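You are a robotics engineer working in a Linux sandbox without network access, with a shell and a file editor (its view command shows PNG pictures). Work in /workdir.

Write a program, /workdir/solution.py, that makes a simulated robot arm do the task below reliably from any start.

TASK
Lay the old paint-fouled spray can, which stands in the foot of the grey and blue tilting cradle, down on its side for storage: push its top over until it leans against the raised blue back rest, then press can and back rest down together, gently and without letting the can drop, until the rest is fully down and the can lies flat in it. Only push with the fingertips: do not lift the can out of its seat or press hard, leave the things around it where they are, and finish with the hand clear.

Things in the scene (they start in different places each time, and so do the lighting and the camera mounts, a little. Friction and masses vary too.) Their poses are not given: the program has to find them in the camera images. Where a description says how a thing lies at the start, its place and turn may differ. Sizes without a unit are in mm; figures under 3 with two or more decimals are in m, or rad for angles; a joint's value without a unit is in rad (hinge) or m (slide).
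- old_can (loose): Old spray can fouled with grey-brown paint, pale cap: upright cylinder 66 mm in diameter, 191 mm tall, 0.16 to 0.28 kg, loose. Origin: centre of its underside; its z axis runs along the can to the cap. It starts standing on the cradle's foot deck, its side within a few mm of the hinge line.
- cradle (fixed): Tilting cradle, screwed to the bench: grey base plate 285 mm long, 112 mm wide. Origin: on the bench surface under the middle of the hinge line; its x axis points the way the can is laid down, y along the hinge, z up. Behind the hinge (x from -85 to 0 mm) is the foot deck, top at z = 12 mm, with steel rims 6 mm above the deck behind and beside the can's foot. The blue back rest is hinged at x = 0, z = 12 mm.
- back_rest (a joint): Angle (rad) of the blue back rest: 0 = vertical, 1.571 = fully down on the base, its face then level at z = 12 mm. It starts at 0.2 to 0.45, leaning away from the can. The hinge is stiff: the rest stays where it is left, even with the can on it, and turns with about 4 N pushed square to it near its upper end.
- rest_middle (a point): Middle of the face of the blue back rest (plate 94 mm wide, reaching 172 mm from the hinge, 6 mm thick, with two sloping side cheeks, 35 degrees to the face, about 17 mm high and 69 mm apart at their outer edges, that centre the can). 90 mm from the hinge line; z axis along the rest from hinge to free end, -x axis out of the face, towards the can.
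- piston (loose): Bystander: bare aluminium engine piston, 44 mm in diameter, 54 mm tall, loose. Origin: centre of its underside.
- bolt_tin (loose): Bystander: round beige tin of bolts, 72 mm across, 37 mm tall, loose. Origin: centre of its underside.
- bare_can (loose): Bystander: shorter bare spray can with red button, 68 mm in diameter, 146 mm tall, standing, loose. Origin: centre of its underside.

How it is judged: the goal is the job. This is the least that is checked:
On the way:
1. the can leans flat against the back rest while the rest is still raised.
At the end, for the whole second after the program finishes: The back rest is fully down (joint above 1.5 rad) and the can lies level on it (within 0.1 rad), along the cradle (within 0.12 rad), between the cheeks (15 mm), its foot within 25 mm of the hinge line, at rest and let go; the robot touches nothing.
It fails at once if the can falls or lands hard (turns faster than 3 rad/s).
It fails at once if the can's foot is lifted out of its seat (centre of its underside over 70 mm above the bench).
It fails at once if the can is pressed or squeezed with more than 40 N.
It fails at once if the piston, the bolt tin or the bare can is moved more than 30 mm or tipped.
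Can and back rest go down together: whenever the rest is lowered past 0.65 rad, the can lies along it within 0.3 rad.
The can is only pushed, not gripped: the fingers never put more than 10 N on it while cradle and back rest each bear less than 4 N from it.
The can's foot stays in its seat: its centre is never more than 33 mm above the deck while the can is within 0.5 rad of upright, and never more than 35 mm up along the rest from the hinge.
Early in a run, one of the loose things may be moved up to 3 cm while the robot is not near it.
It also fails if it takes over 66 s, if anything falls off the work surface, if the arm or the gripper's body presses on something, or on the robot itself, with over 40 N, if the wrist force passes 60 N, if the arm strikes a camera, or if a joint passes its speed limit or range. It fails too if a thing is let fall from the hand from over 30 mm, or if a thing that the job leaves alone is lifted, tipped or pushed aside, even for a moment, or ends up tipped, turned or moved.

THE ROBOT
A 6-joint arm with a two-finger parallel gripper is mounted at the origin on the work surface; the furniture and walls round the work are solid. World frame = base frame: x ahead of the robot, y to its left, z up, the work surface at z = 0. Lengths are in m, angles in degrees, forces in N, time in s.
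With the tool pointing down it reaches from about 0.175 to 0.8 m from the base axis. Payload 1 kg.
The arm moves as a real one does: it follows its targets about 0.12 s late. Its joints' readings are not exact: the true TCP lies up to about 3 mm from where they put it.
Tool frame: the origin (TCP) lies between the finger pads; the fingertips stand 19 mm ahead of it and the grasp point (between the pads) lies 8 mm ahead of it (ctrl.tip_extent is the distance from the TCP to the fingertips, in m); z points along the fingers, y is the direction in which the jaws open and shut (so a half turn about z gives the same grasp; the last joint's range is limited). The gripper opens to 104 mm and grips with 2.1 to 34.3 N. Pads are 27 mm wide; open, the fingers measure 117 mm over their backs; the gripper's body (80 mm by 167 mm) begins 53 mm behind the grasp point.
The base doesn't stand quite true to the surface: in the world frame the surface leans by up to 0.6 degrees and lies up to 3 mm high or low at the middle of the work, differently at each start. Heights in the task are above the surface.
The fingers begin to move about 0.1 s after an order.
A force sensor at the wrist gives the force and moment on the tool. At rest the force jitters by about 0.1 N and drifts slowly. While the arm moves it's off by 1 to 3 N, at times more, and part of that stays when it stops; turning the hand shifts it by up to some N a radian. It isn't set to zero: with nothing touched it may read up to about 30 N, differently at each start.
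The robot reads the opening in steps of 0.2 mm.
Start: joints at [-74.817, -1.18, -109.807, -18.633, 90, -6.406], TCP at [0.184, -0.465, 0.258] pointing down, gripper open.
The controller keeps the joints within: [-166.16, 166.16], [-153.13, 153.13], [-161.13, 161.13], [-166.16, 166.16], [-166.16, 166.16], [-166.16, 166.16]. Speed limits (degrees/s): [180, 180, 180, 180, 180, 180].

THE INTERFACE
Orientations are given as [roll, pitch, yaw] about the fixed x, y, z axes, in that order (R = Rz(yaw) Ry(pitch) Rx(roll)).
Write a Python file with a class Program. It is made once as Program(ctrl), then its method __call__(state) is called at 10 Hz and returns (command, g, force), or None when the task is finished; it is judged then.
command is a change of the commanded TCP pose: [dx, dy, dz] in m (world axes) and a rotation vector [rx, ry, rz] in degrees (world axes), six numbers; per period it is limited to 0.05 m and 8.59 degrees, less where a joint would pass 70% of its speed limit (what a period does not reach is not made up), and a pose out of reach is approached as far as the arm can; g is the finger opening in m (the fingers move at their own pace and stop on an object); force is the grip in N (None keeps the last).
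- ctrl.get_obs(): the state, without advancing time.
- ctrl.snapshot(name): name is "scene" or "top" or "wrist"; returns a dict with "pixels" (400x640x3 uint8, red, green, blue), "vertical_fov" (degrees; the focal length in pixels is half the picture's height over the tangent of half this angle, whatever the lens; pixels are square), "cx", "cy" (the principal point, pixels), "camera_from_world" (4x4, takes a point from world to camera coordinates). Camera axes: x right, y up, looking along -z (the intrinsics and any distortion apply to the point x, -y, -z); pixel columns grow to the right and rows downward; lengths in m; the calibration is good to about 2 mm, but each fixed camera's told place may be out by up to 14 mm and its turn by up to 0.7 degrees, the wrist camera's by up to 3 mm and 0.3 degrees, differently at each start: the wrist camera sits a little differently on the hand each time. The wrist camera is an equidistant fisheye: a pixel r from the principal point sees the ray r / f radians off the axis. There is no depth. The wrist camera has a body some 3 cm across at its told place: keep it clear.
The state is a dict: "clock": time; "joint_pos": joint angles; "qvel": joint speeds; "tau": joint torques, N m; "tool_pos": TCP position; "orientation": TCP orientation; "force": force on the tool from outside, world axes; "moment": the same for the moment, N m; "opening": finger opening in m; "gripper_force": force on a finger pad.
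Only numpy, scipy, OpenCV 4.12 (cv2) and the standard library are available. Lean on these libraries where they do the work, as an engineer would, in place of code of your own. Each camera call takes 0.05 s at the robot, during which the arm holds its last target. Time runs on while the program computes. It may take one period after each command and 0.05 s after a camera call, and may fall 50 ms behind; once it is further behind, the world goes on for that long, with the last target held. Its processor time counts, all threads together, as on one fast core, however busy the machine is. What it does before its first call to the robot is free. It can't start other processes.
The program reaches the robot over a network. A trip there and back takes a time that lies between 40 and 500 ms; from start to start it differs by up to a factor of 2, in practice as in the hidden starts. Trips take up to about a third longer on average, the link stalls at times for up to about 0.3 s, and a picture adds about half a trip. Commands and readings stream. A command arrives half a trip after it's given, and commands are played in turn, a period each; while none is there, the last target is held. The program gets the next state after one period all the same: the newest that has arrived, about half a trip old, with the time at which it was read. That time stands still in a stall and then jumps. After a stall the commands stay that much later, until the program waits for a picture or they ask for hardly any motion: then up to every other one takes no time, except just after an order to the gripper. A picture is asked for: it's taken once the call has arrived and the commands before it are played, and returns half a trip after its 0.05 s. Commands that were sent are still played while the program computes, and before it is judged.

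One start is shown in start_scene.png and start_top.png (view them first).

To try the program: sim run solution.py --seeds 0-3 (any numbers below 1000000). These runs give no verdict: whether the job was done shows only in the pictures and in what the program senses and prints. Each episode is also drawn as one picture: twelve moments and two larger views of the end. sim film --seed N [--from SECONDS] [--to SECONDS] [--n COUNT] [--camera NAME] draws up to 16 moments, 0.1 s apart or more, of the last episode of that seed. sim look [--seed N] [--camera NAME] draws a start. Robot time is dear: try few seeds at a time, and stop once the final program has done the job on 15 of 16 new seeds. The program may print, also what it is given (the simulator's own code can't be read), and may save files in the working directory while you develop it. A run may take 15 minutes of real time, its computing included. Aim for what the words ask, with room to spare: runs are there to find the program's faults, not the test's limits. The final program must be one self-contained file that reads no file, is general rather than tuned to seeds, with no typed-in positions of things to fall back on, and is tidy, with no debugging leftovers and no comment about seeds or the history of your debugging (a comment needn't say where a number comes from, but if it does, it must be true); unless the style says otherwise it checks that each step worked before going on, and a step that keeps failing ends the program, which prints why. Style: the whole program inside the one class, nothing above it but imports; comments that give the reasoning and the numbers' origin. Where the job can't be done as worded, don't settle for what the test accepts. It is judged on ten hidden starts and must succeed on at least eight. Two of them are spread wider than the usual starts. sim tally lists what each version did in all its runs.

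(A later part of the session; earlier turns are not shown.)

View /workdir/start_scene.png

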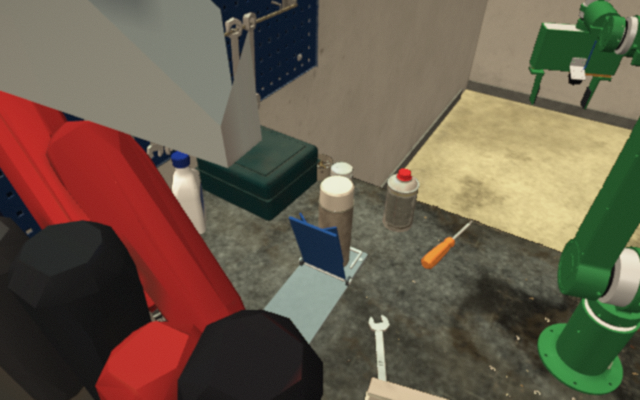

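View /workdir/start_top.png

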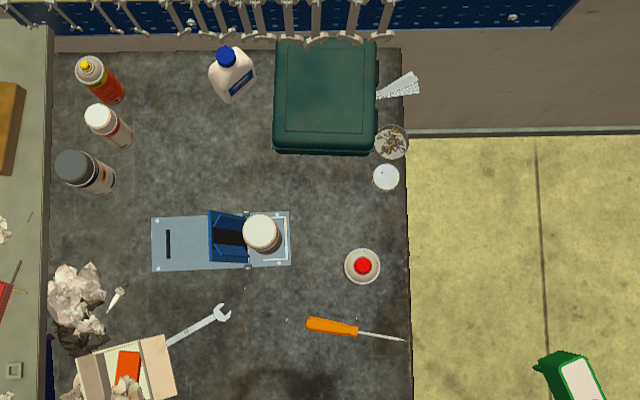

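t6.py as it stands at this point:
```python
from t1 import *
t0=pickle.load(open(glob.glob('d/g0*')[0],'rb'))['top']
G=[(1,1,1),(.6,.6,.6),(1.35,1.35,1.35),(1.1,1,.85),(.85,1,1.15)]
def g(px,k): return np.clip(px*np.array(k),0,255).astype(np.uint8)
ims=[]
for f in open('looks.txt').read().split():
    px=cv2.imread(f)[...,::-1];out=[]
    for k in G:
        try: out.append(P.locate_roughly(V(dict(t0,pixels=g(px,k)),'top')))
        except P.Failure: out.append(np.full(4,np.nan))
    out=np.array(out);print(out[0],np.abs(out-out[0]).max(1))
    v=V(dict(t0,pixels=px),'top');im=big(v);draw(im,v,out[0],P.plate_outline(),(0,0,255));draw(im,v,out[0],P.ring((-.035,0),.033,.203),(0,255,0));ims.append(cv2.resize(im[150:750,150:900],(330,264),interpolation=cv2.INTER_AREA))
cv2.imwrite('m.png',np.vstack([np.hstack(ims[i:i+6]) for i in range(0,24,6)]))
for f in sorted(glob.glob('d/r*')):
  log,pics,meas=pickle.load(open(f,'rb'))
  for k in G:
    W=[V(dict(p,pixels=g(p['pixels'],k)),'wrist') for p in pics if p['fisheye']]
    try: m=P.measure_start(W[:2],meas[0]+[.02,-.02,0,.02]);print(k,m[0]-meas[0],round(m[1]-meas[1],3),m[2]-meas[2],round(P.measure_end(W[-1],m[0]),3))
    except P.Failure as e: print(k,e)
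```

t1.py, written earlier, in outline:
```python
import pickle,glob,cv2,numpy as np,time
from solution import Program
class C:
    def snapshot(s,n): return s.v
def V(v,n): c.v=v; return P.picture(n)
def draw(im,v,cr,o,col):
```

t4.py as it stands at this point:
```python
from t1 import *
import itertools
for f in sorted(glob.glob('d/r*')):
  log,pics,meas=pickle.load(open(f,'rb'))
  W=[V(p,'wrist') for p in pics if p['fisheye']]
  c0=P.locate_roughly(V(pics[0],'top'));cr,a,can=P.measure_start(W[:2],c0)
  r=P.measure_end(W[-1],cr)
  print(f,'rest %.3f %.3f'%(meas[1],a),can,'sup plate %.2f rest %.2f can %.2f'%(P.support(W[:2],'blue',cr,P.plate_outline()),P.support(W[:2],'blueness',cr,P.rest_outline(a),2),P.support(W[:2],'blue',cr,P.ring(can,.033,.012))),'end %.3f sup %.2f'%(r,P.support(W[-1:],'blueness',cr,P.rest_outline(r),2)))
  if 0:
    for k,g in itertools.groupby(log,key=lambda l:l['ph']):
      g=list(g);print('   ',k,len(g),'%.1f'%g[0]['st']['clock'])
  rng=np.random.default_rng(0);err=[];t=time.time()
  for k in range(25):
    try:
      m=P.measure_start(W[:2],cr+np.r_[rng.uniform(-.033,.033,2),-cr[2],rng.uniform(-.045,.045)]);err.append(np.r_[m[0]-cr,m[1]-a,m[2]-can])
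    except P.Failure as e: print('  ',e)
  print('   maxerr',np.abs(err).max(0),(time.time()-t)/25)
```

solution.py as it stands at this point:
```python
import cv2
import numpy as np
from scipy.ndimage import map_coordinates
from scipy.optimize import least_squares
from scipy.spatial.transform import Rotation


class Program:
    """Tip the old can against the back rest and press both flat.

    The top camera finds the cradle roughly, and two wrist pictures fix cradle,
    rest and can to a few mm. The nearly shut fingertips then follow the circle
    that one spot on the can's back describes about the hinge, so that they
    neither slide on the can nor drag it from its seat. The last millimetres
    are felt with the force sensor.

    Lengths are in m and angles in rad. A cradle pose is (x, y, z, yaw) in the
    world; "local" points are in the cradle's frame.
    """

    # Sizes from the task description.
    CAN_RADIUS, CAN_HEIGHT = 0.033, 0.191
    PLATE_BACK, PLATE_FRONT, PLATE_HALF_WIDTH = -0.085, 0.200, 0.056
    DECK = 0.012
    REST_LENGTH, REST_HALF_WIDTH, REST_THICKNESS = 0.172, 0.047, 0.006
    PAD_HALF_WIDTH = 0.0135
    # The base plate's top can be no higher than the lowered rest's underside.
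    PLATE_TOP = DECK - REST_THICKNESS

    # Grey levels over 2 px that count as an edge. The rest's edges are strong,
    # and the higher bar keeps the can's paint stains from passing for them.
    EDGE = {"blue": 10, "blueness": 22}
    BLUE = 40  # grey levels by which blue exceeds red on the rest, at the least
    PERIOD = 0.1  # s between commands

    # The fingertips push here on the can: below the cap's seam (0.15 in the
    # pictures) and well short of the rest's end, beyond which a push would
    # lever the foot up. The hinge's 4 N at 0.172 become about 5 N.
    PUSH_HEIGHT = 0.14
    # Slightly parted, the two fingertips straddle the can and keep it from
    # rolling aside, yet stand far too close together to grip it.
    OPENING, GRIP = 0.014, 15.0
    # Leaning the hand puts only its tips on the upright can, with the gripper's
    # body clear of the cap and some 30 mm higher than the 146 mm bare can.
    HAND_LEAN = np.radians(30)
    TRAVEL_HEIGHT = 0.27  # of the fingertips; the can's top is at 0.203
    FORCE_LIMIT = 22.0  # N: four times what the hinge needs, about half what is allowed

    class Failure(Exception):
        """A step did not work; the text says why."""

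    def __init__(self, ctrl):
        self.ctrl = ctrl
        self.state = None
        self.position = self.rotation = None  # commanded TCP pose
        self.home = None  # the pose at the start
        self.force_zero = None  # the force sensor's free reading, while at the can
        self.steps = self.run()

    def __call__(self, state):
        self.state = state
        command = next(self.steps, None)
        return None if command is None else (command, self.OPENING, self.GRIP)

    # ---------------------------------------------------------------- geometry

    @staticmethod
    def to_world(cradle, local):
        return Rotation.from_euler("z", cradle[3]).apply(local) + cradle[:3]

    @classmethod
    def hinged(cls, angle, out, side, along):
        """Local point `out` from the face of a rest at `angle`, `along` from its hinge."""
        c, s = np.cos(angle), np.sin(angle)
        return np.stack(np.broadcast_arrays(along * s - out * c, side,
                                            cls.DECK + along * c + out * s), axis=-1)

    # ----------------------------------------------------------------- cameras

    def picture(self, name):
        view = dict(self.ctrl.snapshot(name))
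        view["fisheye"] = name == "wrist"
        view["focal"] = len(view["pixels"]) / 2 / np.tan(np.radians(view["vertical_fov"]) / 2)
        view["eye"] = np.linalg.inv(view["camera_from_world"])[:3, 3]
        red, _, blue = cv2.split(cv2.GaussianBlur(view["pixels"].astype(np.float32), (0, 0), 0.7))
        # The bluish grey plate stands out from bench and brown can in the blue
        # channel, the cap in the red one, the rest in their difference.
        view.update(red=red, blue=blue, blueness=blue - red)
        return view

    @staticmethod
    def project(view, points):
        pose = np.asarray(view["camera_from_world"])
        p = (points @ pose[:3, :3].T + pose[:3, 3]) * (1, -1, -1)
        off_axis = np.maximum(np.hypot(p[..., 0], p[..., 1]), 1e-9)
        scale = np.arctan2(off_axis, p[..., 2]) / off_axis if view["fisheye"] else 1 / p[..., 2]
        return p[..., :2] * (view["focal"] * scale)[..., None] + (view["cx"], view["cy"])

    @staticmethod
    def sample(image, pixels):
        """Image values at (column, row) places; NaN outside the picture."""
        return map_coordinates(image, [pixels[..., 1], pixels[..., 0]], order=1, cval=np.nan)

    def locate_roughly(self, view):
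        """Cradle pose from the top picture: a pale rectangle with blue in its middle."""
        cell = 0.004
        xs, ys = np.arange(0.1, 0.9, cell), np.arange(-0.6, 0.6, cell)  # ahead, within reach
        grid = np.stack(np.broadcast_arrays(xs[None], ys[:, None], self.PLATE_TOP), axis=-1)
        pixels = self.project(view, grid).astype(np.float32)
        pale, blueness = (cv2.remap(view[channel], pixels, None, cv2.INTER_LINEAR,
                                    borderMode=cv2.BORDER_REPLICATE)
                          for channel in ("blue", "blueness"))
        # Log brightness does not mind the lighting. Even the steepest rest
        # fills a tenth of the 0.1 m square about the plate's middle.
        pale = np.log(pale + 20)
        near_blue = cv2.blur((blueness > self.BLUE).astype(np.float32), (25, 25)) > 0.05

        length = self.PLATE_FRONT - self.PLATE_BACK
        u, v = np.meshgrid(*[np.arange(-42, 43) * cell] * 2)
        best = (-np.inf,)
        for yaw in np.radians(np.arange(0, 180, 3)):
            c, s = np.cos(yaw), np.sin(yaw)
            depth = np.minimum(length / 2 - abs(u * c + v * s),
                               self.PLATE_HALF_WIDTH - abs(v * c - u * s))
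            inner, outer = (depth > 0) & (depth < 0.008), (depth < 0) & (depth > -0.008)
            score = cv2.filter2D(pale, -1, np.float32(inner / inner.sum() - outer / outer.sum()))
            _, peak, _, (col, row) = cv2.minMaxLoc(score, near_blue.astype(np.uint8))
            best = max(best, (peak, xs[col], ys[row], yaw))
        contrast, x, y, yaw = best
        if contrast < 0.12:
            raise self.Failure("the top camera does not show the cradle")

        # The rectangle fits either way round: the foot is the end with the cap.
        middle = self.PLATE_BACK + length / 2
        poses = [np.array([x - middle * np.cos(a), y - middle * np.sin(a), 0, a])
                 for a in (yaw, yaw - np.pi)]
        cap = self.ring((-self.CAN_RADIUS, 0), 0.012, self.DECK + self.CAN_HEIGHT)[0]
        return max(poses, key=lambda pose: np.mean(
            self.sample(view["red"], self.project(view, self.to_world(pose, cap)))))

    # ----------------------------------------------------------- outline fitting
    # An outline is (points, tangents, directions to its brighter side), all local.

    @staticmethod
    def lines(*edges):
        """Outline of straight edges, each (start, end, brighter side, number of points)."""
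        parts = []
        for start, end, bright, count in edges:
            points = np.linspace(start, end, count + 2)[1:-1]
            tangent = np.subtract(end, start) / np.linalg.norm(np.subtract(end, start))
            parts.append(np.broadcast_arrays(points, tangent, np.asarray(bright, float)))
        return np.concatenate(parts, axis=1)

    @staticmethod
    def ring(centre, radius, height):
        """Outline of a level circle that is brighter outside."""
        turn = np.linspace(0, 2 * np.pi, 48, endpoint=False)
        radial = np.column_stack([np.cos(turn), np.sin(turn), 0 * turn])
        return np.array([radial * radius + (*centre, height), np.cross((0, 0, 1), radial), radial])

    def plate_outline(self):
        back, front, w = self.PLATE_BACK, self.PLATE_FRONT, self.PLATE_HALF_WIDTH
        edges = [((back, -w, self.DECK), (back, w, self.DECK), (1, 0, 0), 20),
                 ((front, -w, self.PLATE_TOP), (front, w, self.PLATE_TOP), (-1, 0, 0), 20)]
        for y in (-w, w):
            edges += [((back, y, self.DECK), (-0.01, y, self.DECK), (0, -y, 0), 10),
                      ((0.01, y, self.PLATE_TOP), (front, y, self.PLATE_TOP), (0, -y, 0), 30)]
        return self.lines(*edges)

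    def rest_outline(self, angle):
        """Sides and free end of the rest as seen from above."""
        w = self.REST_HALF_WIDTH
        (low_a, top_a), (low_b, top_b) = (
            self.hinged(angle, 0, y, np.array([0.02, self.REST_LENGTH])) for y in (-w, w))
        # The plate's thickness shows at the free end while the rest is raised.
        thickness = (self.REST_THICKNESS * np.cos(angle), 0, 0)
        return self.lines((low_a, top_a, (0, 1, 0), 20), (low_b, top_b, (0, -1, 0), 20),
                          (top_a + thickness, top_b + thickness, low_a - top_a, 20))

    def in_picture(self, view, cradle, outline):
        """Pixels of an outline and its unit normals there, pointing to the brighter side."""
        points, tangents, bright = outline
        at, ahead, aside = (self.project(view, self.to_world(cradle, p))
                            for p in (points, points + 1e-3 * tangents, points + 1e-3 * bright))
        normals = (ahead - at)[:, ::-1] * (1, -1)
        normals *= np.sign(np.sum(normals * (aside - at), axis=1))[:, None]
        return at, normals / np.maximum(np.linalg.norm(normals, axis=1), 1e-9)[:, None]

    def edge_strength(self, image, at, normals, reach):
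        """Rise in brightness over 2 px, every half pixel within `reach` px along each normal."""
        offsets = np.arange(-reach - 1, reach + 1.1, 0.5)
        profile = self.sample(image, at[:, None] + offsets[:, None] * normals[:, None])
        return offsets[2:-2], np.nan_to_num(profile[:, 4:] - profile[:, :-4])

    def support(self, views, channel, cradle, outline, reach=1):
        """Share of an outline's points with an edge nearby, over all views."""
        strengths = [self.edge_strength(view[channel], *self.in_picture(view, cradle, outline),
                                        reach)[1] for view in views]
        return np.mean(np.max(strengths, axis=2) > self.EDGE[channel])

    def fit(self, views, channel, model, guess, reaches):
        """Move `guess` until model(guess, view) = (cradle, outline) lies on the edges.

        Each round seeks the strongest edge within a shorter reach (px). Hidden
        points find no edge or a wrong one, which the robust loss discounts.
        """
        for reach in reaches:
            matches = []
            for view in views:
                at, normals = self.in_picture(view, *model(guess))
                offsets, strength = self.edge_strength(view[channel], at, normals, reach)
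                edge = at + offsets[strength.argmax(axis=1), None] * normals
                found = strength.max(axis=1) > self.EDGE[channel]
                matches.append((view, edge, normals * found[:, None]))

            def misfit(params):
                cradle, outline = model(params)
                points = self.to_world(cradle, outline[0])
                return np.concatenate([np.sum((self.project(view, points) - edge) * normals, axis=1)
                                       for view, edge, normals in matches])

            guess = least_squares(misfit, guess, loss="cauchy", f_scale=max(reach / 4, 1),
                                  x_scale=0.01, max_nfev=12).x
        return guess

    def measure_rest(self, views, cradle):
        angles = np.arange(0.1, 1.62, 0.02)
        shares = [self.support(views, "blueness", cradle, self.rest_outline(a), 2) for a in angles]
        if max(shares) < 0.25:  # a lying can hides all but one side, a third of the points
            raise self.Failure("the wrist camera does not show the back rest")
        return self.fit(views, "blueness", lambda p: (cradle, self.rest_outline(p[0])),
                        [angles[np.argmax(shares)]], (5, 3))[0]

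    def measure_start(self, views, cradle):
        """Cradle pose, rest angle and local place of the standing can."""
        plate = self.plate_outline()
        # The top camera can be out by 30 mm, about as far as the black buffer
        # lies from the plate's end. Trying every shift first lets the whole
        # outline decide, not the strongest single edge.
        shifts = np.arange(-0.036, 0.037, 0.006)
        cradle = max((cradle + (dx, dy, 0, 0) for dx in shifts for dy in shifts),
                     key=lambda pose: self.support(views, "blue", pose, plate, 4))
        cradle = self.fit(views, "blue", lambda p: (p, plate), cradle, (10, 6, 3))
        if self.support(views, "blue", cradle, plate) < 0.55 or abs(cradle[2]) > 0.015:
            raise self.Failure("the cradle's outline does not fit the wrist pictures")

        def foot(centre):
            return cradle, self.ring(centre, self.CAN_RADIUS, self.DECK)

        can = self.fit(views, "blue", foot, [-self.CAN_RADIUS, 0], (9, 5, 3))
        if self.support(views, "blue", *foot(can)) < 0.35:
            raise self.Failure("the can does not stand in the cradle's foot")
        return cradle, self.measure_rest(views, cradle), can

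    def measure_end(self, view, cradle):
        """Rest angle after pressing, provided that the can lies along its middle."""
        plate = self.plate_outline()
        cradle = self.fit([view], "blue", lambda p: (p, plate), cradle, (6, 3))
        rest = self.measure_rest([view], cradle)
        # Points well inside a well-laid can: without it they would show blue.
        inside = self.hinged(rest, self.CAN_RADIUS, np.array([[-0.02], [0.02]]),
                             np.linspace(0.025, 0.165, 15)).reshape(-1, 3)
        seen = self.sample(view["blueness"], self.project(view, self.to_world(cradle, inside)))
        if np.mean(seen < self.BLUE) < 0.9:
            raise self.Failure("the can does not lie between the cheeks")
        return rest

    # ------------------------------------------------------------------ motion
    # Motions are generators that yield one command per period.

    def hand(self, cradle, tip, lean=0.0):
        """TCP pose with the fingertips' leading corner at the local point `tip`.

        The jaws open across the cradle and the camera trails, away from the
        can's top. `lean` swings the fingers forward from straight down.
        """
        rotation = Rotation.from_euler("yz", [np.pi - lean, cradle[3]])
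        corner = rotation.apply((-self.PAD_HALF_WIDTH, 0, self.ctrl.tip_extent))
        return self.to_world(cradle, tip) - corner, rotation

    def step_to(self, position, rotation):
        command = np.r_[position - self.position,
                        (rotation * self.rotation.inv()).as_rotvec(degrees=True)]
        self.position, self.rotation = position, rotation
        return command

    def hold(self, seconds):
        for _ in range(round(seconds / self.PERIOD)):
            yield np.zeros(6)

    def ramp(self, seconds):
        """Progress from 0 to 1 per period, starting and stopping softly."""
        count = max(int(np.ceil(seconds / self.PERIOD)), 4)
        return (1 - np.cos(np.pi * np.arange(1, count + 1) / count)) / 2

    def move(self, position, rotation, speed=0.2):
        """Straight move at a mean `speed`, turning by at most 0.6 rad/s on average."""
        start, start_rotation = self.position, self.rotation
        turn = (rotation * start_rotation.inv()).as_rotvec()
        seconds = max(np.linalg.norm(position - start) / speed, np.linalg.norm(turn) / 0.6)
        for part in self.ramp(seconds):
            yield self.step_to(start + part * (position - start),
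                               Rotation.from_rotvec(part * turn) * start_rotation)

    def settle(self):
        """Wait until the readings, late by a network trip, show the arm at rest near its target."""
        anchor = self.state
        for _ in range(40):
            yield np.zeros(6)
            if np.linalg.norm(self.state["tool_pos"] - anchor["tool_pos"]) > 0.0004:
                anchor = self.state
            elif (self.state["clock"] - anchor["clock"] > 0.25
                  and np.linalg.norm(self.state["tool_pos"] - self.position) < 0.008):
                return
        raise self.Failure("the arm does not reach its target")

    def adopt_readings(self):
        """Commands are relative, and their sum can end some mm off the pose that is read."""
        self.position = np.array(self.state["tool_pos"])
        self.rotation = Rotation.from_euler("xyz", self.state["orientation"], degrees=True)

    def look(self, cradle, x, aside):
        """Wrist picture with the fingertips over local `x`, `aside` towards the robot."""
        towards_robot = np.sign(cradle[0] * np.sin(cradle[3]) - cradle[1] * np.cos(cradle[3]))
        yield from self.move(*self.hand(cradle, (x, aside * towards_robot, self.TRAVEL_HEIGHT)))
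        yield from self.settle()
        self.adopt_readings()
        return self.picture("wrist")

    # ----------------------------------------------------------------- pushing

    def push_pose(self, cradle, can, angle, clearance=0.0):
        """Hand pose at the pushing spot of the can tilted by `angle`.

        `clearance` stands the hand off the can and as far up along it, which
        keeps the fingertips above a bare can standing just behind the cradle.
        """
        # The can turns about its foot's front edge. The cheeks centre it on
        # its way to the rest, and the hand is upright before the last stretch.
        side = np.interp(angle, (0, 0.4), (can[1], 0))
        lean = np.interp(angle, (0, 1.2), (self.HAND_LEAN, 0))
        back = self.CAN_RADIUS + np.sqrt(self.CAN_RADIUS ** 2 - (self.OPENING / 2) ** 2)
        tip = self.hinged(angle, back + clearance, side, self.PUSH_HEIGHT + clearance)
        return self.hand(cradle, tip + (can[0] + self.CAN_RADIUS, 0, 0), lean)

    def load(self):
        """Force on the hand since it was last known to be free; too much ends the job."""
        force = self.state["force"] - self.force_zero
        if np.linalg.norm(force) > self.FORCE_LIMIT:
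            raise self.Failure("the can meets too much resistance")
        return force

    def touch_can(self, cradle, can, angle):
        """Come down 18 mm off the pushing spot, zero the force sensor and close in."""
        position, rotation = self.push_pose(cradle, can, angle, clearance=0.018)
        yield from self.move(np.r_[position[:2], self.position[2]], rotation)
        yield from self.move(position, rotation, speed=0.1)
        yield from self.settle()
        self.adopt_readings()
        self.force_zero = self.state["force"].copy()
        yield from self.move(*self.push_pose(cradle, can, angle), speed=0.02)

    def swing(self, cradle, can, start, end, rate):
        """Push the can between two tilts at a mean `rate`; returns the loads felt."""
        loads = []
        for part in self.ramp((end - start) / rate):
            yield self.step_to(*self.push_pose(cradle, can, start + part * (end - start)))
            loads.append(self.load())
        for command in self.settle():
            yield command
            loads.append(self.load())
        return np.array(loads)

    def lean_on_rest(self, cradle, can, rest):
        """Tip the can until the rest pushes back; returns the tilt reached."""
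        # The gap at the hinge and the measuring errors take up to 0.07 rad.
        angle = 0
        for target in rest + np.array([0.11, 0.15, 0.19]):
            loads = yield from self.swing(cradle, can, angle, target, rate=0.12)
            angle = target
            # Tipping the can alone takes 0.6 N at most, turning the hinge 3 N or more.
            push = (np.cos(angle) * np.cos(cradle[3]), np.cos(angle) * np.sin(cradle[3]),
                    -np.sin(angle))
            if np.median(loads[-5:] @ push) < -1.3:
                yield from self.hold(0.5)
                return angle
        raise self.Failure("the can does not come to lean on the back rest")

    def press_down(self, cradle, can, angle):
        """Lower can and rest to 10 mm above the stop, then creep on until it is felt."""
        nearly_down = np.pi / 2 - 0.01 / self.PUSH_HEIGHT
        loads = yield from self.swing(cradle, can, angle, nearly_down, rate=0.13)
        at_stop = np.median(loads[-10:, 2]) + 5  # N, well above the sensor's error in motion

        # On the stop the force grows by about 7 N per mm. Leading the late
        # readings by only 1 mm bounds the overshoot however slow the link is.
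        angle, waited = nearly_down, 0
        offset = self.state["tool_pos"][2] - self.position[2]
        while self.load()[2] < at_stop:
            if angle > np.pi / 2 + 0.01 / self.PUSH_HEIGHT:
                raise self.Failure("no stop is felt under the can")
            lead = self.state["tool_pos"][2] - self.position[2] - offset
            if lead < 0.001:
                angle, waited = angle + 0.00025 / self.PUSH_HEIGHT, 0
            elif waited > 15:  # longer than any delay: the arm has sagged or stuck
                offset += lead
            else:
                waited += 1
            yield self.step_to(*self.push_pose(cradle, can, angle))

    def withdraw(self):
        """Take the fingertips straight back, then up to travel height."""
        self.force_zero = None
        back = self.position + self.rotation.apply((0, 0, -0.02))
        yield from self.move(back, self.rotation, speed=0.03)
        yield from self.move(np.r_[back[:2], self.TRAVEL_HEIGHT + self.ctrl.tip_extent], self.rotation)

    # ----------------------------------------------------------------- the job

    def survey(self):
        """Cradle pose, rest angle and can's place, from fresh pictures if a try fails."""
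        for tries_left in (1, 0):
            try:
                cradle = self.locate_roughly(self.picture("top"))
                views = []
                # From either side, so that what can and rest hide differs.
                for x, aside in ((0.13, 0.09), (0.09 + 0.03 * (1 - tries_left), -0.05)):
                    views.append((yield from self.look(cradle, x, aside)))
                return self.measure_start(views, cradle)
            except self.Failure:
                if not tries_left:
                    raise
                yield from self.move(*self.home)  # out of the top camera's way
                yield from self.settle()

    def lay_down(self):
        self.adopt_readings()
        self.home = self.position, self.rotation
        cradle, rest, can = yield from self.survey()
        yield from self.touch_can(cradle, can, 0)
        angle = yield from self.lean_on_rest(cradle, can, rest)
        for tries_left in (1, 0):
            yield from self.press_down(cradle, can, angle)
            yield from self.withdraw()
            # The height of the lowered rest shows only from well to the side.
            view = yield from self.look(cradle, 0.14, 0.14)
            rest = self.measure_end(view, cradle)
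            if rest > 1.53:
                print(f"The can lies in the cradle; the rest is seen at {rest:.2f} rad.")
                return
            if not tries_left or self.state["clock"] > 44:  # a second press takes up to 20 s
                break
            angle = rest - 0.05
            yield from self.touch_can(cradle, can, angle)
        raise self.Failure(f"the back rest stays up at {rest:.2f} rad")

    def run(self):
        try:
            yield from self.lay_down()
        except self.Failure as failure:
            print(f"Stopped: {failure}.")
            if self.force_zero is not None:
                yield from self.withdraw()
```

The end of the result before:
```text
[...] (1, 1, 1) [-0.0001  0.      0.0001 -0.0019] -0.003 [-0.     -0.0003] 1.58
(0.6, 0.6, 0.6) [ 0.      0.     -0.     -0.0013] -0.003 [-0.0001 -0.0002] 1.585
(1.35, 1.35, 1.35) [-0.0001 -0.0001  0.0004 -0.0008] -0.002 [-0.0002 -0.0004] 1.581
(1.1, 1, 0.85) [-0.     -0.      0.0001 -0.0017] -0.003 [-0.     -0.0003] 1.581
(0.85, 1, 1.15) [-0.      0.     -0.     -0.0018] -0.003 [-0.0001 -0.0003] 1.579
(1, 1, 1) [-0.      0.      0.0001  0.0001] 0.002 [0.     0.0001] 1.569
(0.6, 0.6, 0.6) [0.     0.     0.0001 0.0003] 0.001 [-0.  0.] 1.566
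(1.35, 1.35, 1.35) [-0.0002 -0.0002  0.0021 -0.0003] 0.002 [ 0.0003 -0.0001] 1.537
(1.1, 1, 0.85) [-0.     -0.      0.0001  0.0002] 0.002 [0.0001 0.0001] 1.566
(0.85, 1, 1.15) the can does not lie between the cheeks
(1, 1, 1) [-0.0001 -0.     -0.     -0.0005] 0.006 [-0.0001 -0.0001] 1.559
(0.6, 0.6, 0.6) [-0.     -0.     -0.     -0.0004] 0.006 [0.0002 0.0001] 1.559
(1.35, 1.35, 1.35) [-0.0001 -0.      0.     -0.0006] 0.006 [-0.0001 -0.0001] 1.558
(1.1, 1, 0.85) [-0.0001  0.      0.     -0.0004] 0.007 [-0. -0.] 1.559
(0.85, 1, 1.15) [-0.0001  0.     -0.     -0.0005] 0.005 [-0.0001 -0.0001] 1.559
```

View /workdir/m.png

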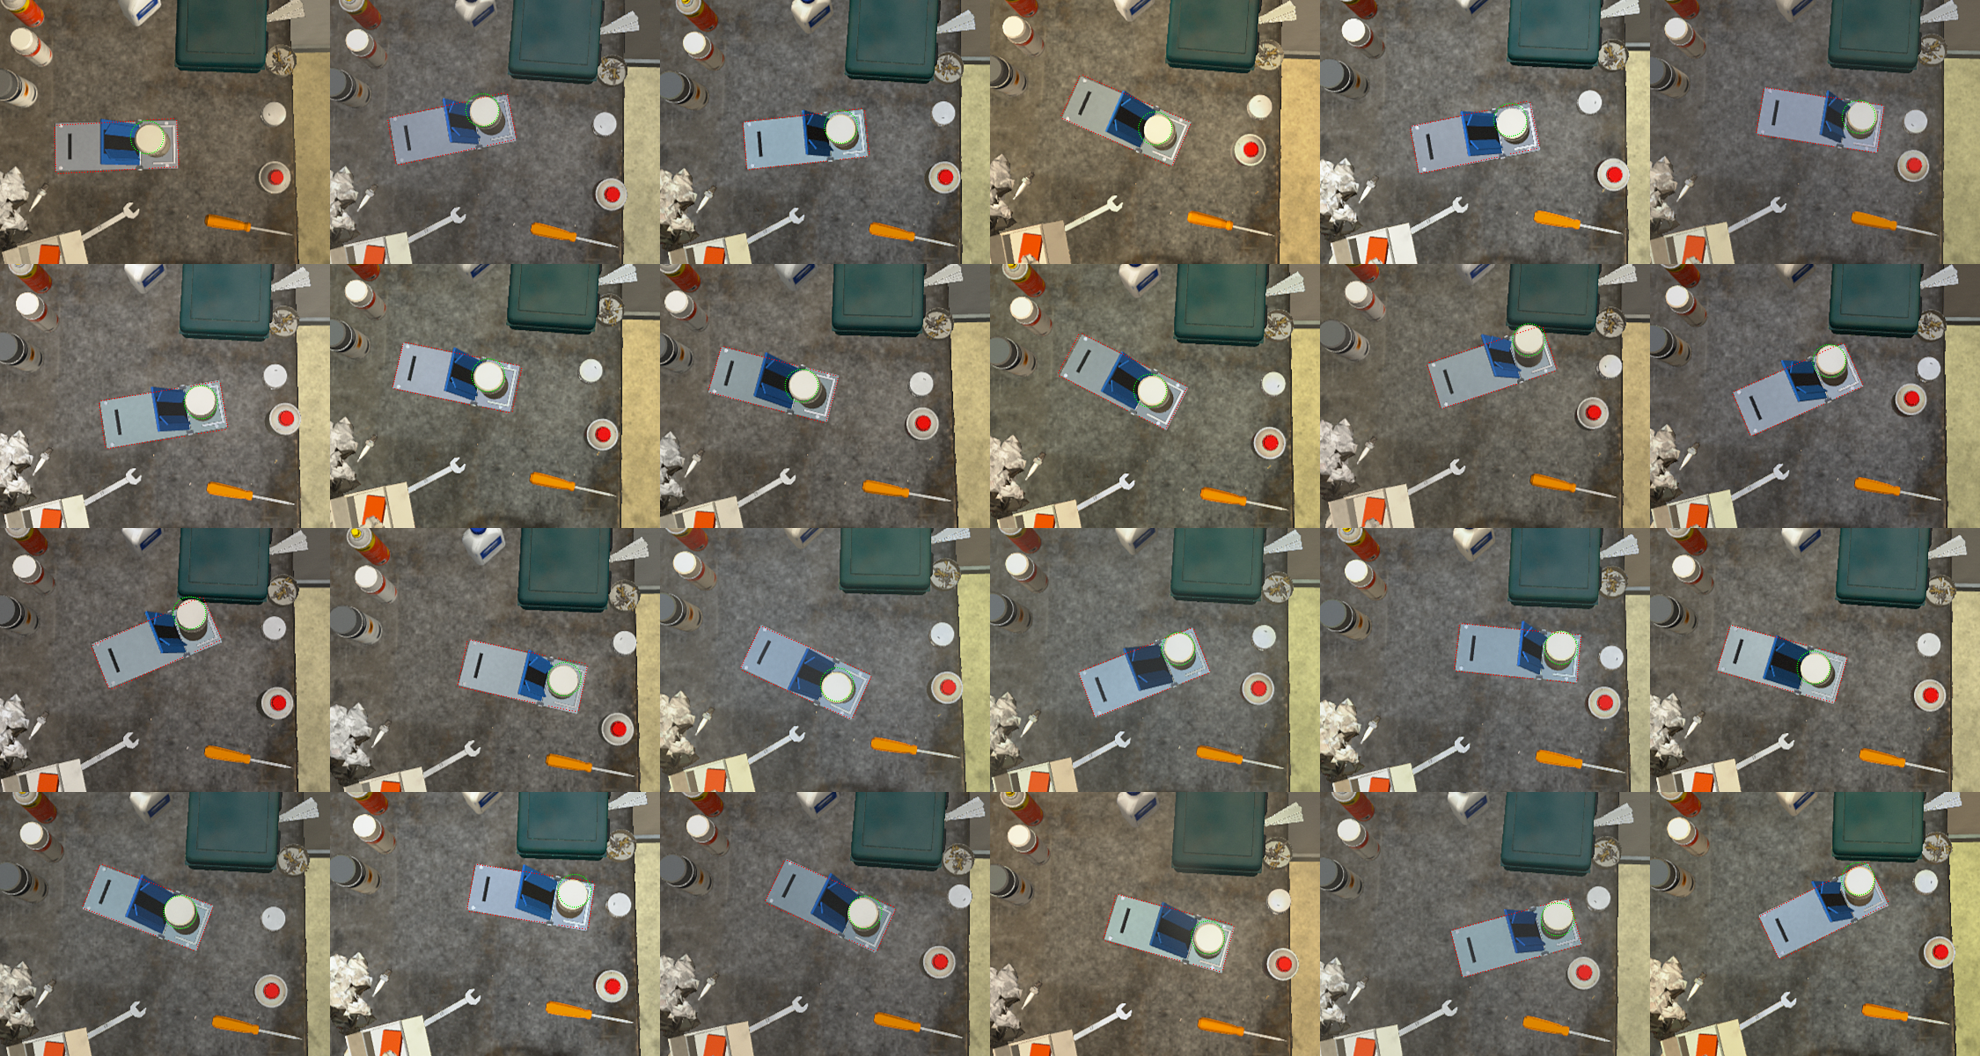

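```bash
cd /workdir; python3 - <<'E'
s=open('solution.py').read()
s=s.replace('''        # The bluish grey plate stands''','''        # The grey bench fills most of a picture, so the median gives the light's tint.
        blue = blue * np.median((red[::4, ::4] + 1) / (blue[::4, ::4] + 1))
        # The bluish grey plate stands''')
open('solution.py','w').write(s)
E
python3 t6.py | cut -c1-110; cat > t7.py <<'E'
import cv2,numpy as np
from t1 import *
t0=pickle.load(open(glob.glob('d/g0*')[0],'rb'))['top']
mm=cv2.minMaxLoc;rec=[]
def spy(s,m): rec.append(np.where(m>0,s,0)); return mm(s,m)
cv2.minMaxLoc=spy
for f in open('looks.txt').read().split():
    rec.clear();P.locate_roughly(V(dict(t0,pixels=cv2.imread(f)[...,::-1]),'top'));S=np.max(rec,0);r,c=np.unravel_index(S.argmax(),S.shape);b=S.max();S[r-30:r+30,c-30:c+30]=0;r,c=np.unravel_index(S.argmax(),S.shape);print('%.2f %.2f at %.2f %.2f'%(b,S.max(),.1+c*.004,-.6+r*.004),end=' | ')
E
python3 t7.py
```

```text
[ 0.0425 -0.592   0.      0.    ] [0.     1.6232 0.     0.     1.6232]
[0.54   0.1118 0.     1.7802] [0.     0.     0.     1.7802 0.    ]
[0.51   0.0548 0.     1.6755] [0. 0. 0. 0. 0.]
[0.5246 0.0835 0.     1.1519] [0.     0.     1.1519 0.     0.    ]
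[0.52   0.0358 0.     1.7802] [0.    0.    0.004 0.    0.004]
[ 0.539  -0.0008  0.      1.4137] [0. 0. 0. 0. 0.]
[0.485  0.0152 0.     1.7279] [0.     0.     1.7279 1.7279 0.    ]
[0.552  0.0998 0.     1.3614] [0. 0. 0. 0. 0.]
[0.5331 0.1325 0.     1.309 ] [0.    0.    1.309 1.309 0.   ]
[0.5299 0.0928 0.     1.0996] [0. 0. 0. 0. 0.]
[ 0.0425 -0.6     0.      0.    ] [0.    1.885 0.    0.    1.885]
[0.5594 0.0555 0.     1.9897] [0. 0. 0. 0. 0.]
[0.5834 0.0355 0.     1.9897] [0.     0.     1.9373 1.0996 0.    ]
[ 0.472  -0.0522  0.      1.3614] [0. 0. 0. 0. 0.]
[0.4686 0.0595 0.     1.1519] [0. 0. 0. 0. 0.]
[0.5126 0.0383 0.     1.9373] [0.     0.     1.9373 0.     0.    ]
[ 0.53   -0.0652  0.      1.4661] [0.    0.    0.004 0.    0.004]
[0.4971 0.0885 0.     1.309 ] [0. 0. 0. 0. 0.]
[0.5394 0.0543 0.     1.2043] [0. 0. 0. 0. 0.]
[ 0.575  -0.0728  0.      1.4137] [0. 0. 0. 0. 0.]
[0.5406 0.0035 0.     1.1519] [0. 0. 0. 0. 0.]
[ 0.4851 -0.0195  0.      1.309 ] [0. 0. 0. 0. 0.]
[ 0.5029 -0.0595  0.      1.8326] [0. 0. 0. 0. 0.]
[ 0.5781 -0.0032  0.      2.042 ] [0.    0.    2.042 2.042 0.   ]
(1, 1, 1) [ 0.      0.0001 -0.      0.0001] 0.005 [-0.0001  0.    ] 1.571
(0.6, 0.6, 0.6) [ 0.      0.0001 -0.0001 -0.    ] 0.004 [-0.0001 -0.    ] 1.569
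(1.35, 1.35, 1.35) [-0.      0.      0.0017  0.001 ] 0.004 [0.0001 0.0002] 1.566
(1.1, 1, 0.85) [ 0.      0.0001 -0.0001  0.0002] 0.005 [-0.0001  0.    ] 1.573
(0.85, 1, 1.15) [0.     0.     0.0001 0.0001] 0.005 [-0.      0.0001] 1.571
(1, 1, 1) [-0.      0.      0.     -0.0002] 0.002 [-0. -0.] 1.56
(0.6, 0.6, 0.6) [ 0.  0. -0.  0.] 0.002 [-0.     -0.0001] 1.558
(1.35, 1.35, 1.35) [0.     0.0001 0.0007 0.0005] 0.003 [-0.0001  0.    ] 1.56
(1.1, 1, 0.85) [-0.     -0.      0.     -0.0001] 0.002 [ 0. -0.] 1.562
(0.85, 1, 1.15) [ 0.      0.     -0.     -0.0001] 0.002 [-0.     -0.0001] 1.56
(1, 1, 1) [-0.0001  0.     -0.     -0.0019] -0.003 [-0.0001 -0.0003] 1.582
(0.6, 0.6, 0.6) [-0.      0.0001 -0.0001 -0.0017] -0.003 [-0.0002 -0.0003] 1.579
(1.35, 1.35, 1.35) [-0.     -0.0001  0.0003 -0.0004] -0.002 [-0.0003 -0.0004] 1.581
(1.1, 1, 0.85) [-0.0001 -0.      0.     -0.0018] -0.002 [-0.0001 -0.0003] 1.58
(0.85, 1, 1.15) [ 0.      0.      0.     -0.0014] -0.003 [-0.0001 -0.0003] 1.581
(1, 1, 1) [-0.     -0.      0.0001  0.0002] 0.001 [0. 0.] 1.569
(0.6, 0.6, 0.6) [0.     0.     0.0001 0.0003] 0.001 [-0.  0.] 1.565
(1.35, 1.35, 1.35) [-0.0002 -0.0002  0.0021 -0.0003] 0.002 [ 0.0003 -0.0001] 1.532
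(1.1, 1, 0.85) [-0.  0.  0. -0.] 0.001 [0.     0.0001] 1.568
(0.85, 1, 1.15) [-0.0001 -0.0001  0.0005 -0.0003] 0.002 [ 0.0003 -0.0001] 1.573
(1, 1, 1) [-0.0001  0.     -0.0001 -0.0006] 0.005 [-0.0001 -0.0001] 1.558
(0.6, 0.6, 0.6) [-0.0001  0.     -0.     -0.0004] 0.005 [-0.0001 -0.0001] 1.557
(1.35, 1.35, 1.35) [-0.0001 -0.      0.0001 -0.0008] 0.005 [ 0.     -0.0001] 1.56
(1.1, 1, 0.85) [-0.0001  0.     -0.     -0.0005] 0.005 [-0.0001 -0.0001] 1.558
(0.85, 1, 1.15) [-0.     -0.     -0.     -0.0005] 0.005 [-0.0001 -0.0001] 1.559
0.49 0.49 at 0.10 -0.59 | 0.35 0.21 at 0.90 -0.25 | 0.43 0.26 at 0.49 0.25 | 0.35 0.29 at 0.81 0.44 | 0.33 0.20 at 0.10 -0.58 | 0.41 0.24 at 0.46 -0.11 | 0.33 0.21 at 0.45 0.22 | 0.40 0.20 at 0.60 0.31 | 0.35 0.19 at 0.59 0.36 | 0.37 0.22 at 0.70 0.40 | 0.50 0.50 at 0.10 -0.60 | 0.43 0.25 at 0.48 0.24 | 0.42 0.25 at 0.51 0.21 | 0.38 0.26 at 0.15 -0.60 | 0.36 0.26 at 0.43 -0.01 | 0.41 0.20 at 0.43 0.24 | 0.37 0.29 at 0.44 -0.14 | 0.39 0.20 at 0.56 0.31 | 0.39 0.17 at 0.60 0.23 | 0.41 0.26 at 0.47 -0.14 | 0.30 0.21 at 0.64 0.21 | 0.40 0.35 at 0.14 -0.59 | 0.40 0.21 at 0.43 -0.13 | 0.46 0.28 at 0.50 0.17 |
```

```bash
cd /workdir; python3 - <<'E'
s=open('solution.py').read()
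a=s.index("        red, _, blue ="); b=s.index("        return view")
s=s[:a]+'''        colours = cv2.GaussianBlur(view["pixels"].astype(np.float32), (0, 0), 0.7) + 1
        # The grey bench fills most of a picture, so the median gives the light's tint.
        sparse = colours[::4, ::4]
        red, green, blue = cv2.split(colours * np.median(sparse[..., 1:2] / sparse, axis=(0, 1)))
        # The bluish grey plate stands out from bench and brown can in the blue
        # channel, the cap in the red one, the rest by its excess of blue.
        view.update(red=red, blue=blue, blueness=blue - np.maximum(red, green))
'''+s[b:]
s=s.replace('"blueness": 22','"blueness": 16').replace("BLUE = 40  # grey levels by which blue exceeds red on the rest, at the least","BLUE = 25  # grey levels by which blue must exceed red and green to count as the rest")
a=s.index("            depth = np.minimum("); b=s.index("            _, peak")
s=s[:a]+'''            along, across = u * c + v * s, v * c - u * s
            depths = np.array([length / 2 - along, length / 2 + along,
                               self.PLATE_HALF_WIDTH - across, self.PLATE_HALF_WIDTH + across])
            depth, nearest = depths.min(axis=0), depths.argmin(axis=0)
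            sides = []
            for side in range(4):
                band = (nearest == side) & (abs(depth) < 0.008)
                inner, outer = band & (depth > 0), band & (depth <= 0)
                kernel = np.float32(inner / inner.sum() - outer / outer.sum())
                sides.append(cv2.filter2D(pale, -1, kernel))
            # Counting the weakest side heavily rules out mere corners and strips.
            score = (np.mean(sides, axis=0) + np.min(sides, axis=0)) / 2
'''+s[b:]
s=s.replace("if contrast < 0.12:","if contrast < 0.1:")
open('solution.py','w').write(s)
E
python3 t6.py | cut -c1-110; time python3 t7.py; python3 t4.py
```

```text
[ 0.1574 -0.603   0.      3.0892] [0.     1.4661 0.     0.     0.    ]
[0.54   0.1118 0.     1.7802] [0. 0. 0. 0. 0.]
[0.51   0.0548 0.     1.6755] [0. 0. 0. 0. 0.]
[0.5246 0.0835 0.     1.1519] [0.     0.     1.9373 0.     0.    ]
[0.513  0.0312 0.     1.7279] [0.     0.     0.0524 0.     0.0524]
[ 0.539  -0.0008  0.      1.4137] [0. 0. 0. 0. 0.]
[0.485  0.0152 0.     1.7279] [0. 0. 0. 0. 0.]
[0.552  0.1038 0.     1.3614] [0. 0. 0. 0. 0.]
[0.5331 0.1325 0.     1.309 ] [0.     0.     1.7802 0.     0.    ]
[0.5259 0.0888 0.     1.0996] [0. 0. 0. 0. 0.]
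[ 0.1574 -0.603   0.      3.0892] [0.     1.1519 0.     0.     1.1519]
[0.5594 0.0555 0.     1.9897] [0.     0.     1.0996 0.     0.    ]
[0.5834 0.0355 0.     1.9897] [0. 0. 0. 0. 0.]
[ 0.4651 -0.0515  0.      1.309 ] [0. 0. 0. 0. 0.]
[0.4686 0.0595 0.     1.1519] [0. 0. 0. 0. 0.]
[0.5126 0.0383 0.     1.9373] [0. 0. 0. 0. 0.]
[ 0.53   -0.0652  0.      1.4661] [0. 0. 0. 0. 0.]
[0.4971 0.0885 0.     1.309 ] [0. 0. 0. 0. 0.]
[0.5394 0.0543 0.     1.2043] [0. 0. 0. 0. 0.]
[ 0.575  -0.0728  0.      1.4137] [0. 0. 0. 0. 0.]
[0.5406 0.0035 0.     1.1519] [0. 0. 0. 0. 0.]
[ 0.4851 -0.0195  0.      1.309 ] [0. 0. 0. 0. 0.]
[ 0.5029 -0.0595  0.      1.8326] [0. 0. 0. 0. 0.]
[ 0.5781 -0.0032  0.      2.042 ] [0. 0. 0. 0. 0.]
(1, 1, 1) [ 0.      0.0001 -0.      0.0001] 0.004 [-0.0001  0.    ] 1.564
(0.6, 0.6, 0.6) [ 0.0001  0.0001 -0.0001  0.    ] 0.004 [-0.      0.0001] 1.569
(1.35, 1.35, 1.35) [-0.      0.      0.0017  0.001 ] 0.006 [0.0001 0.0002] 1.57
(1.1, 1, 0.85) [ 0.      0.0001 -0.      0.0001] 0.004 [-0.0001  0.    ] 1.569
(0.85, 1, 1.15) [0.     0.0001 0.0001 0.0002] 0.005 [-0.0001  0.0001] 1.566
(1, 1, 1) [-0.      0.      0.     -0.0002] 0.003 [-0. -0.] 1.563
(0.6, 0.6, 0.6) [ 0.  0. -0.  0.] 0.003 [-0.     -0.0001] 1.563
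(1.35, 1.35, 1.35) [0.     0.0001 0.0007 0.0005] 0.003 [-0.0001  0.    ] 1.56
(1.1, 1, 0.85) [-0.      0.      0.     -0.0001] 0.003 [ 0. -0.] 1.563
(0.85, 1, 1.15) [-0.      0.      0.     -0.0001] 0.003 [-0. -0.] 1.561
(1, 1, 1) [-0.0001  0.     -0.     -0.0019] -0.002 [-0.0001 -0.0003] 1.58
(0.6, 0.6, 0.6) [-0.      0.0001 -0.0001 -0.0017] -0.003 [-0.0002 -0.0003] 1.58
(1.35, 1.35, 1.35) [-0.     -0.0001  0.0003 -0.0004] -0.001 [-0.0003 -0.0004] 1.58
(1.1, 1, 0.85) [-0.0001  0.     -0.     -0.0018] -0.002 [-0.     -0.0003] 1.58
(0.85, 1, 1.15) [-0.      0.     -0.     -0.0018] -0.002 [-0.0001 -0.0003] 1.58
(1, 1, 1) [-0.     -0.      0.0001  0.0002] 0.002 [0. 0.] 1.574
(0.6, 0.6, 0.6) [0.     0.     0.0001 0.0003] 0.001 [-0.  0.] 1.568
(1.35, 1.35, 1.35) [-0.0002 -0.0002  0.0021 -0.0002] 0.004 [ 0.0003 -0.0001] 1.537
(1.1, 1, 0.85) [0.     0.     0.     0.0001] 0.001 [0.     0.0001] 1.571
(0.85, 1, 1.15) [-0.0001 -0.0001  0.0004 -0.0003] 0.003 [ 0.0002 -0.0001] 1.574
(1, 1, 1) [-0.0001  0.     -0.0001 -0.0006] 0.005 [-0.0001 -0.0001] 1.559
(0.6, 0.6, 0.6) [-0.0001  0.     -0.     -0.0004] 0.005 [-0.0001 -0.    ] 1.558
(1.35, 1.35, 1.35) [-0.0001 -0.      0.0001 -0.0008] 0.006 [ 0.     -0.0001] 1.559
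(1.1, 1, 0.85) [-0.0001  0.     -0.     -0.0005] 0.005 [-0.0001 -0.0001] 1.559
(0.85, 1, 1.15) [-0.0001  0.     -0.     -0.0005] 0.005 [-0.0001 -0.0001] 1.56
0.36 0.36 at 0.10 -0.60 | 0.31 0.09 at 0.51 0.31 | 0.37 0.17 at 0.71 0.39 | 0.30 0.26 at 0.10 -0.60 | 0.30 0.16 at 0.47 0.25 | 0.39 0.20 at 0.46 -0.11 | 0.31 0.08 at 0.83 0.16 | 0.34 0.20 at 0.11 -0.60 | 0.31 0.15 at 0.10 0.53 | 0.31 0.20 at 0.14 -0.59 | 0.37 0.37 at 0.10 -0.60 | 0.38 0.17 at 0.73 0.42 | 0.41 0.08 at 0.83 0.17 | 0.36 0.15 at 0.87 0.44 | 0.35 0.15 at 0.56 0.25 | 0.35 0.15 at 0.46 -0.07 | 0.33 0.20 at 0.44 -0.14 | 0.35 0.11 at 0.57 0.30 | 0.35 0.14 at 0.64 0.27 | 0.40 0.21 at 0.47 -0.15 | 0.28 0.19 at 0.64 0.21 | 0.34 0.17 at 0.44 -0.10 | 0.38 0.07 at 0.84 0.10 | 0.45 0.29 at 0.10 -0.57 | d/r+0.369_84050470.pkl rest 0.282 0.286 [-0.0371  0.0014] sup plate 0.72 rest 0.87 can 0.59 end 1.565 sup 0.55
   maxerr [0.     0.0002 0.0001 0.0002 0.0013 0.0002 0.0001] 0.31003264427185057
d/r+0.380_89079953.pkl rest 0.280 0.283 [-0.0371 -0.0009] sup plate 0.74 rest 0.53 can 0.56 end 1.563 sup 0.42
   maxerr [0.0001 0.0001 0.0001 0.0003 0.0005 0.0001 0.0001] 0.3185065746307373
d/r+0.382_87775431.pkl rest 0.406 0.404 [-0.0371 -0.0026] sup plate 0.68 rest 0.96 can 0.54 end 1.580 sup 0.43
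   maxerr [0.     0.     0.0001 0.0005 0.0005 0.0001 0.0001] 0.2988307189941406
d/r+0.400_83476162.pkl rest 0.284 0.285 [-0.0361 -0.0017] sup plate 0.72 rest 0.71 can 0.55 end 1.569 sup 0.47
   maxerr [0.     0.     0.0001 0.0003 0.0003 0.0001 0.0001] 0.2689167881011963
d/r+0.400_85368779.pkl rest 0.324 0.329 [-0.0371 -0.0011] sup plate 0.72 rest 0.88 can 0.48 end 1.559 sup 0.75
   maxerr [0.     0.0001 0.0002 0.0005 0.0008 0.0001 0.0001] 0.2856985950469971

real	1m28.717s
user	1m29.010s
sys	0m0.228s
```

```bash
cd /workdir; python3 - <<'E'
s=open('solution.py').read()
s=s.replace('''    BLUE = 25  # grey levels by which blue must exceed red and green to count as the rest
''','')
s=s.replace('''        view.update(red=red, blue=blue, blueness=blue - np.maximum(red, green))
''','''        # That excess is about 0.45 of the rest's blue and under 0.2 on pale things.
        blueness = blue - np.maximum(red, green)
        view.update(red=red, blue=blue, blueness=blueness,
                    is_blue=np.float32(blueness > 0.28 * blue))
''')
s=s.replace("pale, blueness = (","pale, is_blue = (").replace('''                                    borderMode''','''                                   borderMode''').replace('''                          for channel in ("blue", "blueness"))''','''                         for channel in ("blue", "is_blue"))''')
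s=s.replace("cv2.blur((blueness > self.BLUE).astype(np.float32), (25, 25))","cv2.blur(is_blue, (25, 25))")
s=s.replace("cv2.filter2D(pale, -1, kernel)","cv2.filter2D(pale, -1, kernel, borderType=cv2.BORDER_REPLICATE)")
s=s.replace('self.sample(view["blueness"], self.project','self.sample(view["is_blue"], self.project').replace("np.mean(seen < self.BLUE)","np.mean(seen < 0.5)")
s=s.replace("np.arange(0.1, 0.9, cell), np.arange(-0.6, 0.6, cell)","np.arange(0.15, 0.85, cell), np.arange(-0.55, 0.55, cell)")
open('solution.py','w').write(s)
E
sed -i "s/'blueness')})/'blueness','is_blue')})/" wrap.txt; sed -i 's/.045/.08/g' t4.py; sed -i 's/.1+c/.15+c/;s/-.6+r/-.55+r/;s/S\[r-30:r+30,c-30:c+30\]/S[max(r-30,0):r+30,max(c-30,0):c+30]/' t7.py
cat >> t7.py <<'E'
cv2.minMaxLoc=mm;print()
bl=cv2.blur
for f in open('looks.txt').read().split():
    v=V(dict(t0,pixels=cv2.imread(f)[...,::-1]),'top');t=time.process_time();cr=P.locate_roughly(v);t=time.process_time()-t
    g=np.mgrid[-.05:.05:25j,-.05:.05:25j].reshape(2,-1).T;c=P.to_world(cr,np.array([.0575,0,0]));print('%.2f %.1fs'%(P.sample(v['is_blue'],P.project(v,np.c_[g,0*g[:,0]]+c)).mean(),t),end=' | ')
E
(python3 t6.py | cut -c1-110 > o6) & python3 t7.py >o7 & python3 t4.py; wait; cat o6 o7
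```

```text
d/r+0.369_84050470.pkl rest 0.282 0.286 [-0.0371  0.0014] sup plate 0.72 rest 0.87 can 0.59 end 1.564 sup 0.57
   maxerr [0.0001 0.0002 0.0001 0.0002 0.0011 0.0002 0.0001] 0.2943406105041504
d/r+0.380_89079953.pkl rest 0.280 0.283 [-0.0371 -0.0009] sup plate 0.74 rest 0.53 can 0.56 end 1.563 sup 0.42
   maxerr [0.0001 0.0001 0.0001 0.0006 0.0006 0.0001 0.0001] 0.2744277381896973
d/r+0.382_87775431.pkl rest 0.406 0.404 [-0.0371 -0.0025] sup plate 0.68 rest 0.96 can 0.54 end 1.580 sup 0.43
   maxerr [0.0001 0.0001 0.0002 0.0006 0.0008 0.0001 0.0001] 0.2660099983215332
d/r+0.400_83476162.pkl rest 0.284 0.285 [-0.0361 -0.0017] sup plate 0.72 rest 0.71 can 0.55 end 1.569 sup 0.47
   maxerr [0.0001 0.     0.0001 0.0003 0.0002 0.0001 0.0001] 0.2939788341522217
d/r+0.400_85368779.pkl rest 0.324 0.329 [-0.0371 -0.0011] sup plate 0.72 rest 0.88 can 0.48 end 1.560 sup 0.75
   maxerr [0.0001 0.0001 0.0002 0.0003 0.0009 0.0001 0.0001] 0.29770984649658205
[0.493  0.1246 0.     1.6232] [0. 0. 0. 0. 0.]
[0.538  0.1098 0.     1.7802] [0. 0. 0. 0. 0.]
[0.508  0.0568 0.     1.6755] [0. 0. 0. 0. 0.]
[0.5226 0.0815 0.     1.1519] [0. 0. 0. 0. 0.]
[0.518  0.0338 0.     1.7802] [0. 0. 0. 0. 0.]
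[ 0.541  -0.0028  0.      1.4137] [0. 0. 0. 0. 0.]
[0.487  0.0132 0.     1.7279] [0. 0. 0. 0. 0.]
[0.554  0.1018 0.     1.3614] [0. 0. 0. 0. 0.]
[0.5351 0.1345 0.     1.309 ] [0.    0.    0.004 0.    0.   ]
[0.5279 0.0908 0.     1.0996] [0. 0. 0. 0. 0.]
[0.6106 0.0003 0.     1.9373] [0. 0. 0. 0. 0.]
[0.5614 0.0535 0.     1.9897] [0. 0. 0. 0. 0.]
[0.5854 0.0335 0.     1.9897] [0. 0. 0. 0. 0.]
[ 0.47   -0.0542  0.      1.3614] [0. 0. 0. 0. 0.]
[0.4706 0.0615 0.     1.1519] [0. 0. 0. 0. 0.]
[0.5106 0.0403 0.     1.9373] [0. 0. 0. 0. 0.]
[ 0.532  -0.0672  0.      1.4661] [0. 0. 0. 0. 0.]
[0.4951 0.0865 0.     1.309 ] [0.    0.004 0.    0.    0.   ]
[0.5374 0.0523 0.     1.2043] [0. 0. 0. 0. 0.]
[ 0.573  -0.0748  0.      1.4137] [0. 0. 0. 0. 0.]
[0.5426 0.0015 0.     1.1519] [0. 0. 0. 0. 0.]
[ 0.4831 -0.0215  0.      1.309 ] [0. 0. 0. 0. 0.]
[ 0.5049 -0.0615  0.      1.8326] [0. 0. 0. 0. 0.]
[ 0.5801 -0.0012  0.      2.042 ] [0. 0. 0. 0. 0.]
(1, 1, 1) [ 0.      0.0001 -0.      0.0001] 0.004 [-0.0001  0.    ] 1.564
(0.6, 0.6, 0.6) [ 0.0001  0.0001 -0.0001  0.    ] 0.004 [-0.      0.0001] 1.569
(1.35, 1.35, 1.35) [-0.      0.      0.0017  0.001 ] 0.006 [0.0001 0.0002] 1.57
(1.1, 1, 0.85) [ 0.      0.0001 -0.      0.0001] 0.004 [-0.0001  0.    ] 1.569
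(0.85, 1, 1.15) [0.     0.0001 0.0001 0.0002] 0.005 [-0.0001  0.0001] 1.566
(1, 1, 1) [-0.      0.      0.     -0.0002] 0.003 [-0. -0.] 1.563
(0.6, 0.6, 0.6) [ 0.  0. -0.  0.] 0.003 [-0.     -0.0001] 1.563
(1.35, 1.35, 1.35) [0.     0.0001 0.0007 0.0005] 0.003 [-0.0001  0.    ] 1.56
(1.1, 1, 0.85) [-0.      0.      0.     -0.0001] 0.003 [ 0. -0.] 1.563
(0.85, 1, 1.15) [-0.      0.      0.     -0.0001] 0.003 [-0. -0.] 1.561
(1, 1, 1) [-0.0001  0.     -0.     -0.0019] -0.002 [-0.0001 -0.0003] 1.58
(0.6, 0.6, 0.6) [-0.      0.0001 -0.0001 -0.0017] -0.003 [-0.0002 -0.0003] 1.58
(1.35, 1.35, 1.35) [-0.     -0.0001  0.0003 -0.0004] -0.001 [-0.0003 -0.0004] 1.58
(1.1, 1, 0.85) [-0.0001  0.     -0.     -0.0018] -0.002 [-0.     -0.0003] 1.58
(0.85, 1, 1.15) [-0.      0.     -0.     -0.0018] -0.002 [-0.0001 -0.0003] 1.58
(1, 1, 1) [-0.     -0.      0.0001  0.0002] 0.002 [0. 0.] 1.574
(0.6, 0.6, 0.6) [0.     0.     0.0001 0.0003] 0.001 [-0.  0.] 1.568
(1.35, 1.35, 1.35) [-0.0002 -0.0002  0.0021 -0.0002] 0.004 [ 0.0003 -0.0001] 1.537
(1.1, 1, 0.85) [0.     0.     0.     0.0001] 0.001 [0.     0.0001] 1.571
(0.85, 1, 1.15) [-0.0001 -0.0001  0.0004 -0.0003] 0.003 [ 0.0002 -0.0001] 1.574
(1, 1, 1) [-0.0001  0.     -0.0001 -0.0006] 0.005 [-0.0001 -0.0001] 1.559
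(0.6, 0.6, 0.6) [-0.0001  0.     -0.     -0.0004] 0.005 [-0.0001 -0.    ] 1.558
(1.35, 1.35, 1.35) [-0.0001 -0.      0.0001 -0.0008] 0.006 [ 0.     -0.0001] 1.559
(1.1, 1, 0.85) [-0.0001  0.     -0.     -0.0005] 0.005 [-0.0001 -0.0001] 1.559
(0.85, 1, 1.15) [-0.0001  0.     -0.     -0.0005] 0.005 [-0.0001 -0.0001] 1.56
0.33 0.11 at 0.21 0.50 | 0.33 0.07 at 0.23 0.51 | 0.35 0.11 at 0.27 0.48 | 0.31 0.12 at 0.26 0.51 | 0.31 0.11 at 0.29 0.47 | 0.35 0.05 at 0.79 0.10 | 0.30 0.09 at 0.29 0.48 | 0.35 0.13 at 0.32 0.49 | 0.29 0.11 at 0.27 0.50 | 0.32 0.12 at 0.23 0.48 | 0.34 0.09 at 0.30 0.48 | 0.35 0.10 at 0.29 0.49 | 0.40 0.10 at 0.28 0.49 | 0.38 0.12 at 0.28 0.46 | 0.34 0.07 at 0.26 0.48 | 0.34 0.06 at 0.84 0.10 | 0.37 0.09 at 0.26 0.47 | 0.34 0.10 at 0.24 0.49 | 0.34 0.09 at 0.15 0.47 | 0.35 0.11 at 0.30 0.46 | 0.26 0.08 at 0.28 0.48 | 0.37 0.12 at 0.26 0.49 | 0.36 0.07 at 0.15 0.53 | 0.42 0.11 at 0.28 0.47 | 
0.56 3.7s | 0.31 4.6s | 0.31 5.3s | 0.53 5.1s | 0.45 4.7s | 0.31 4.7s | 0.43 5.1s | 0.44 4.4s | 0.52 4.6s | 0.52 4.7s | 0.27 4.3s | 0.34 4.5s | 0.27 4.5s | 0.37 4.6s | 0.43 4.2s | 0.41 4.6s | 0.31 4.4s | 0.51 5.1s | 0.51 4.5s | 0.48 4.9s | 0.49 4.7s | 0.50 4.6s | 0.35 5.2s | 0.27 5.1s |
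```

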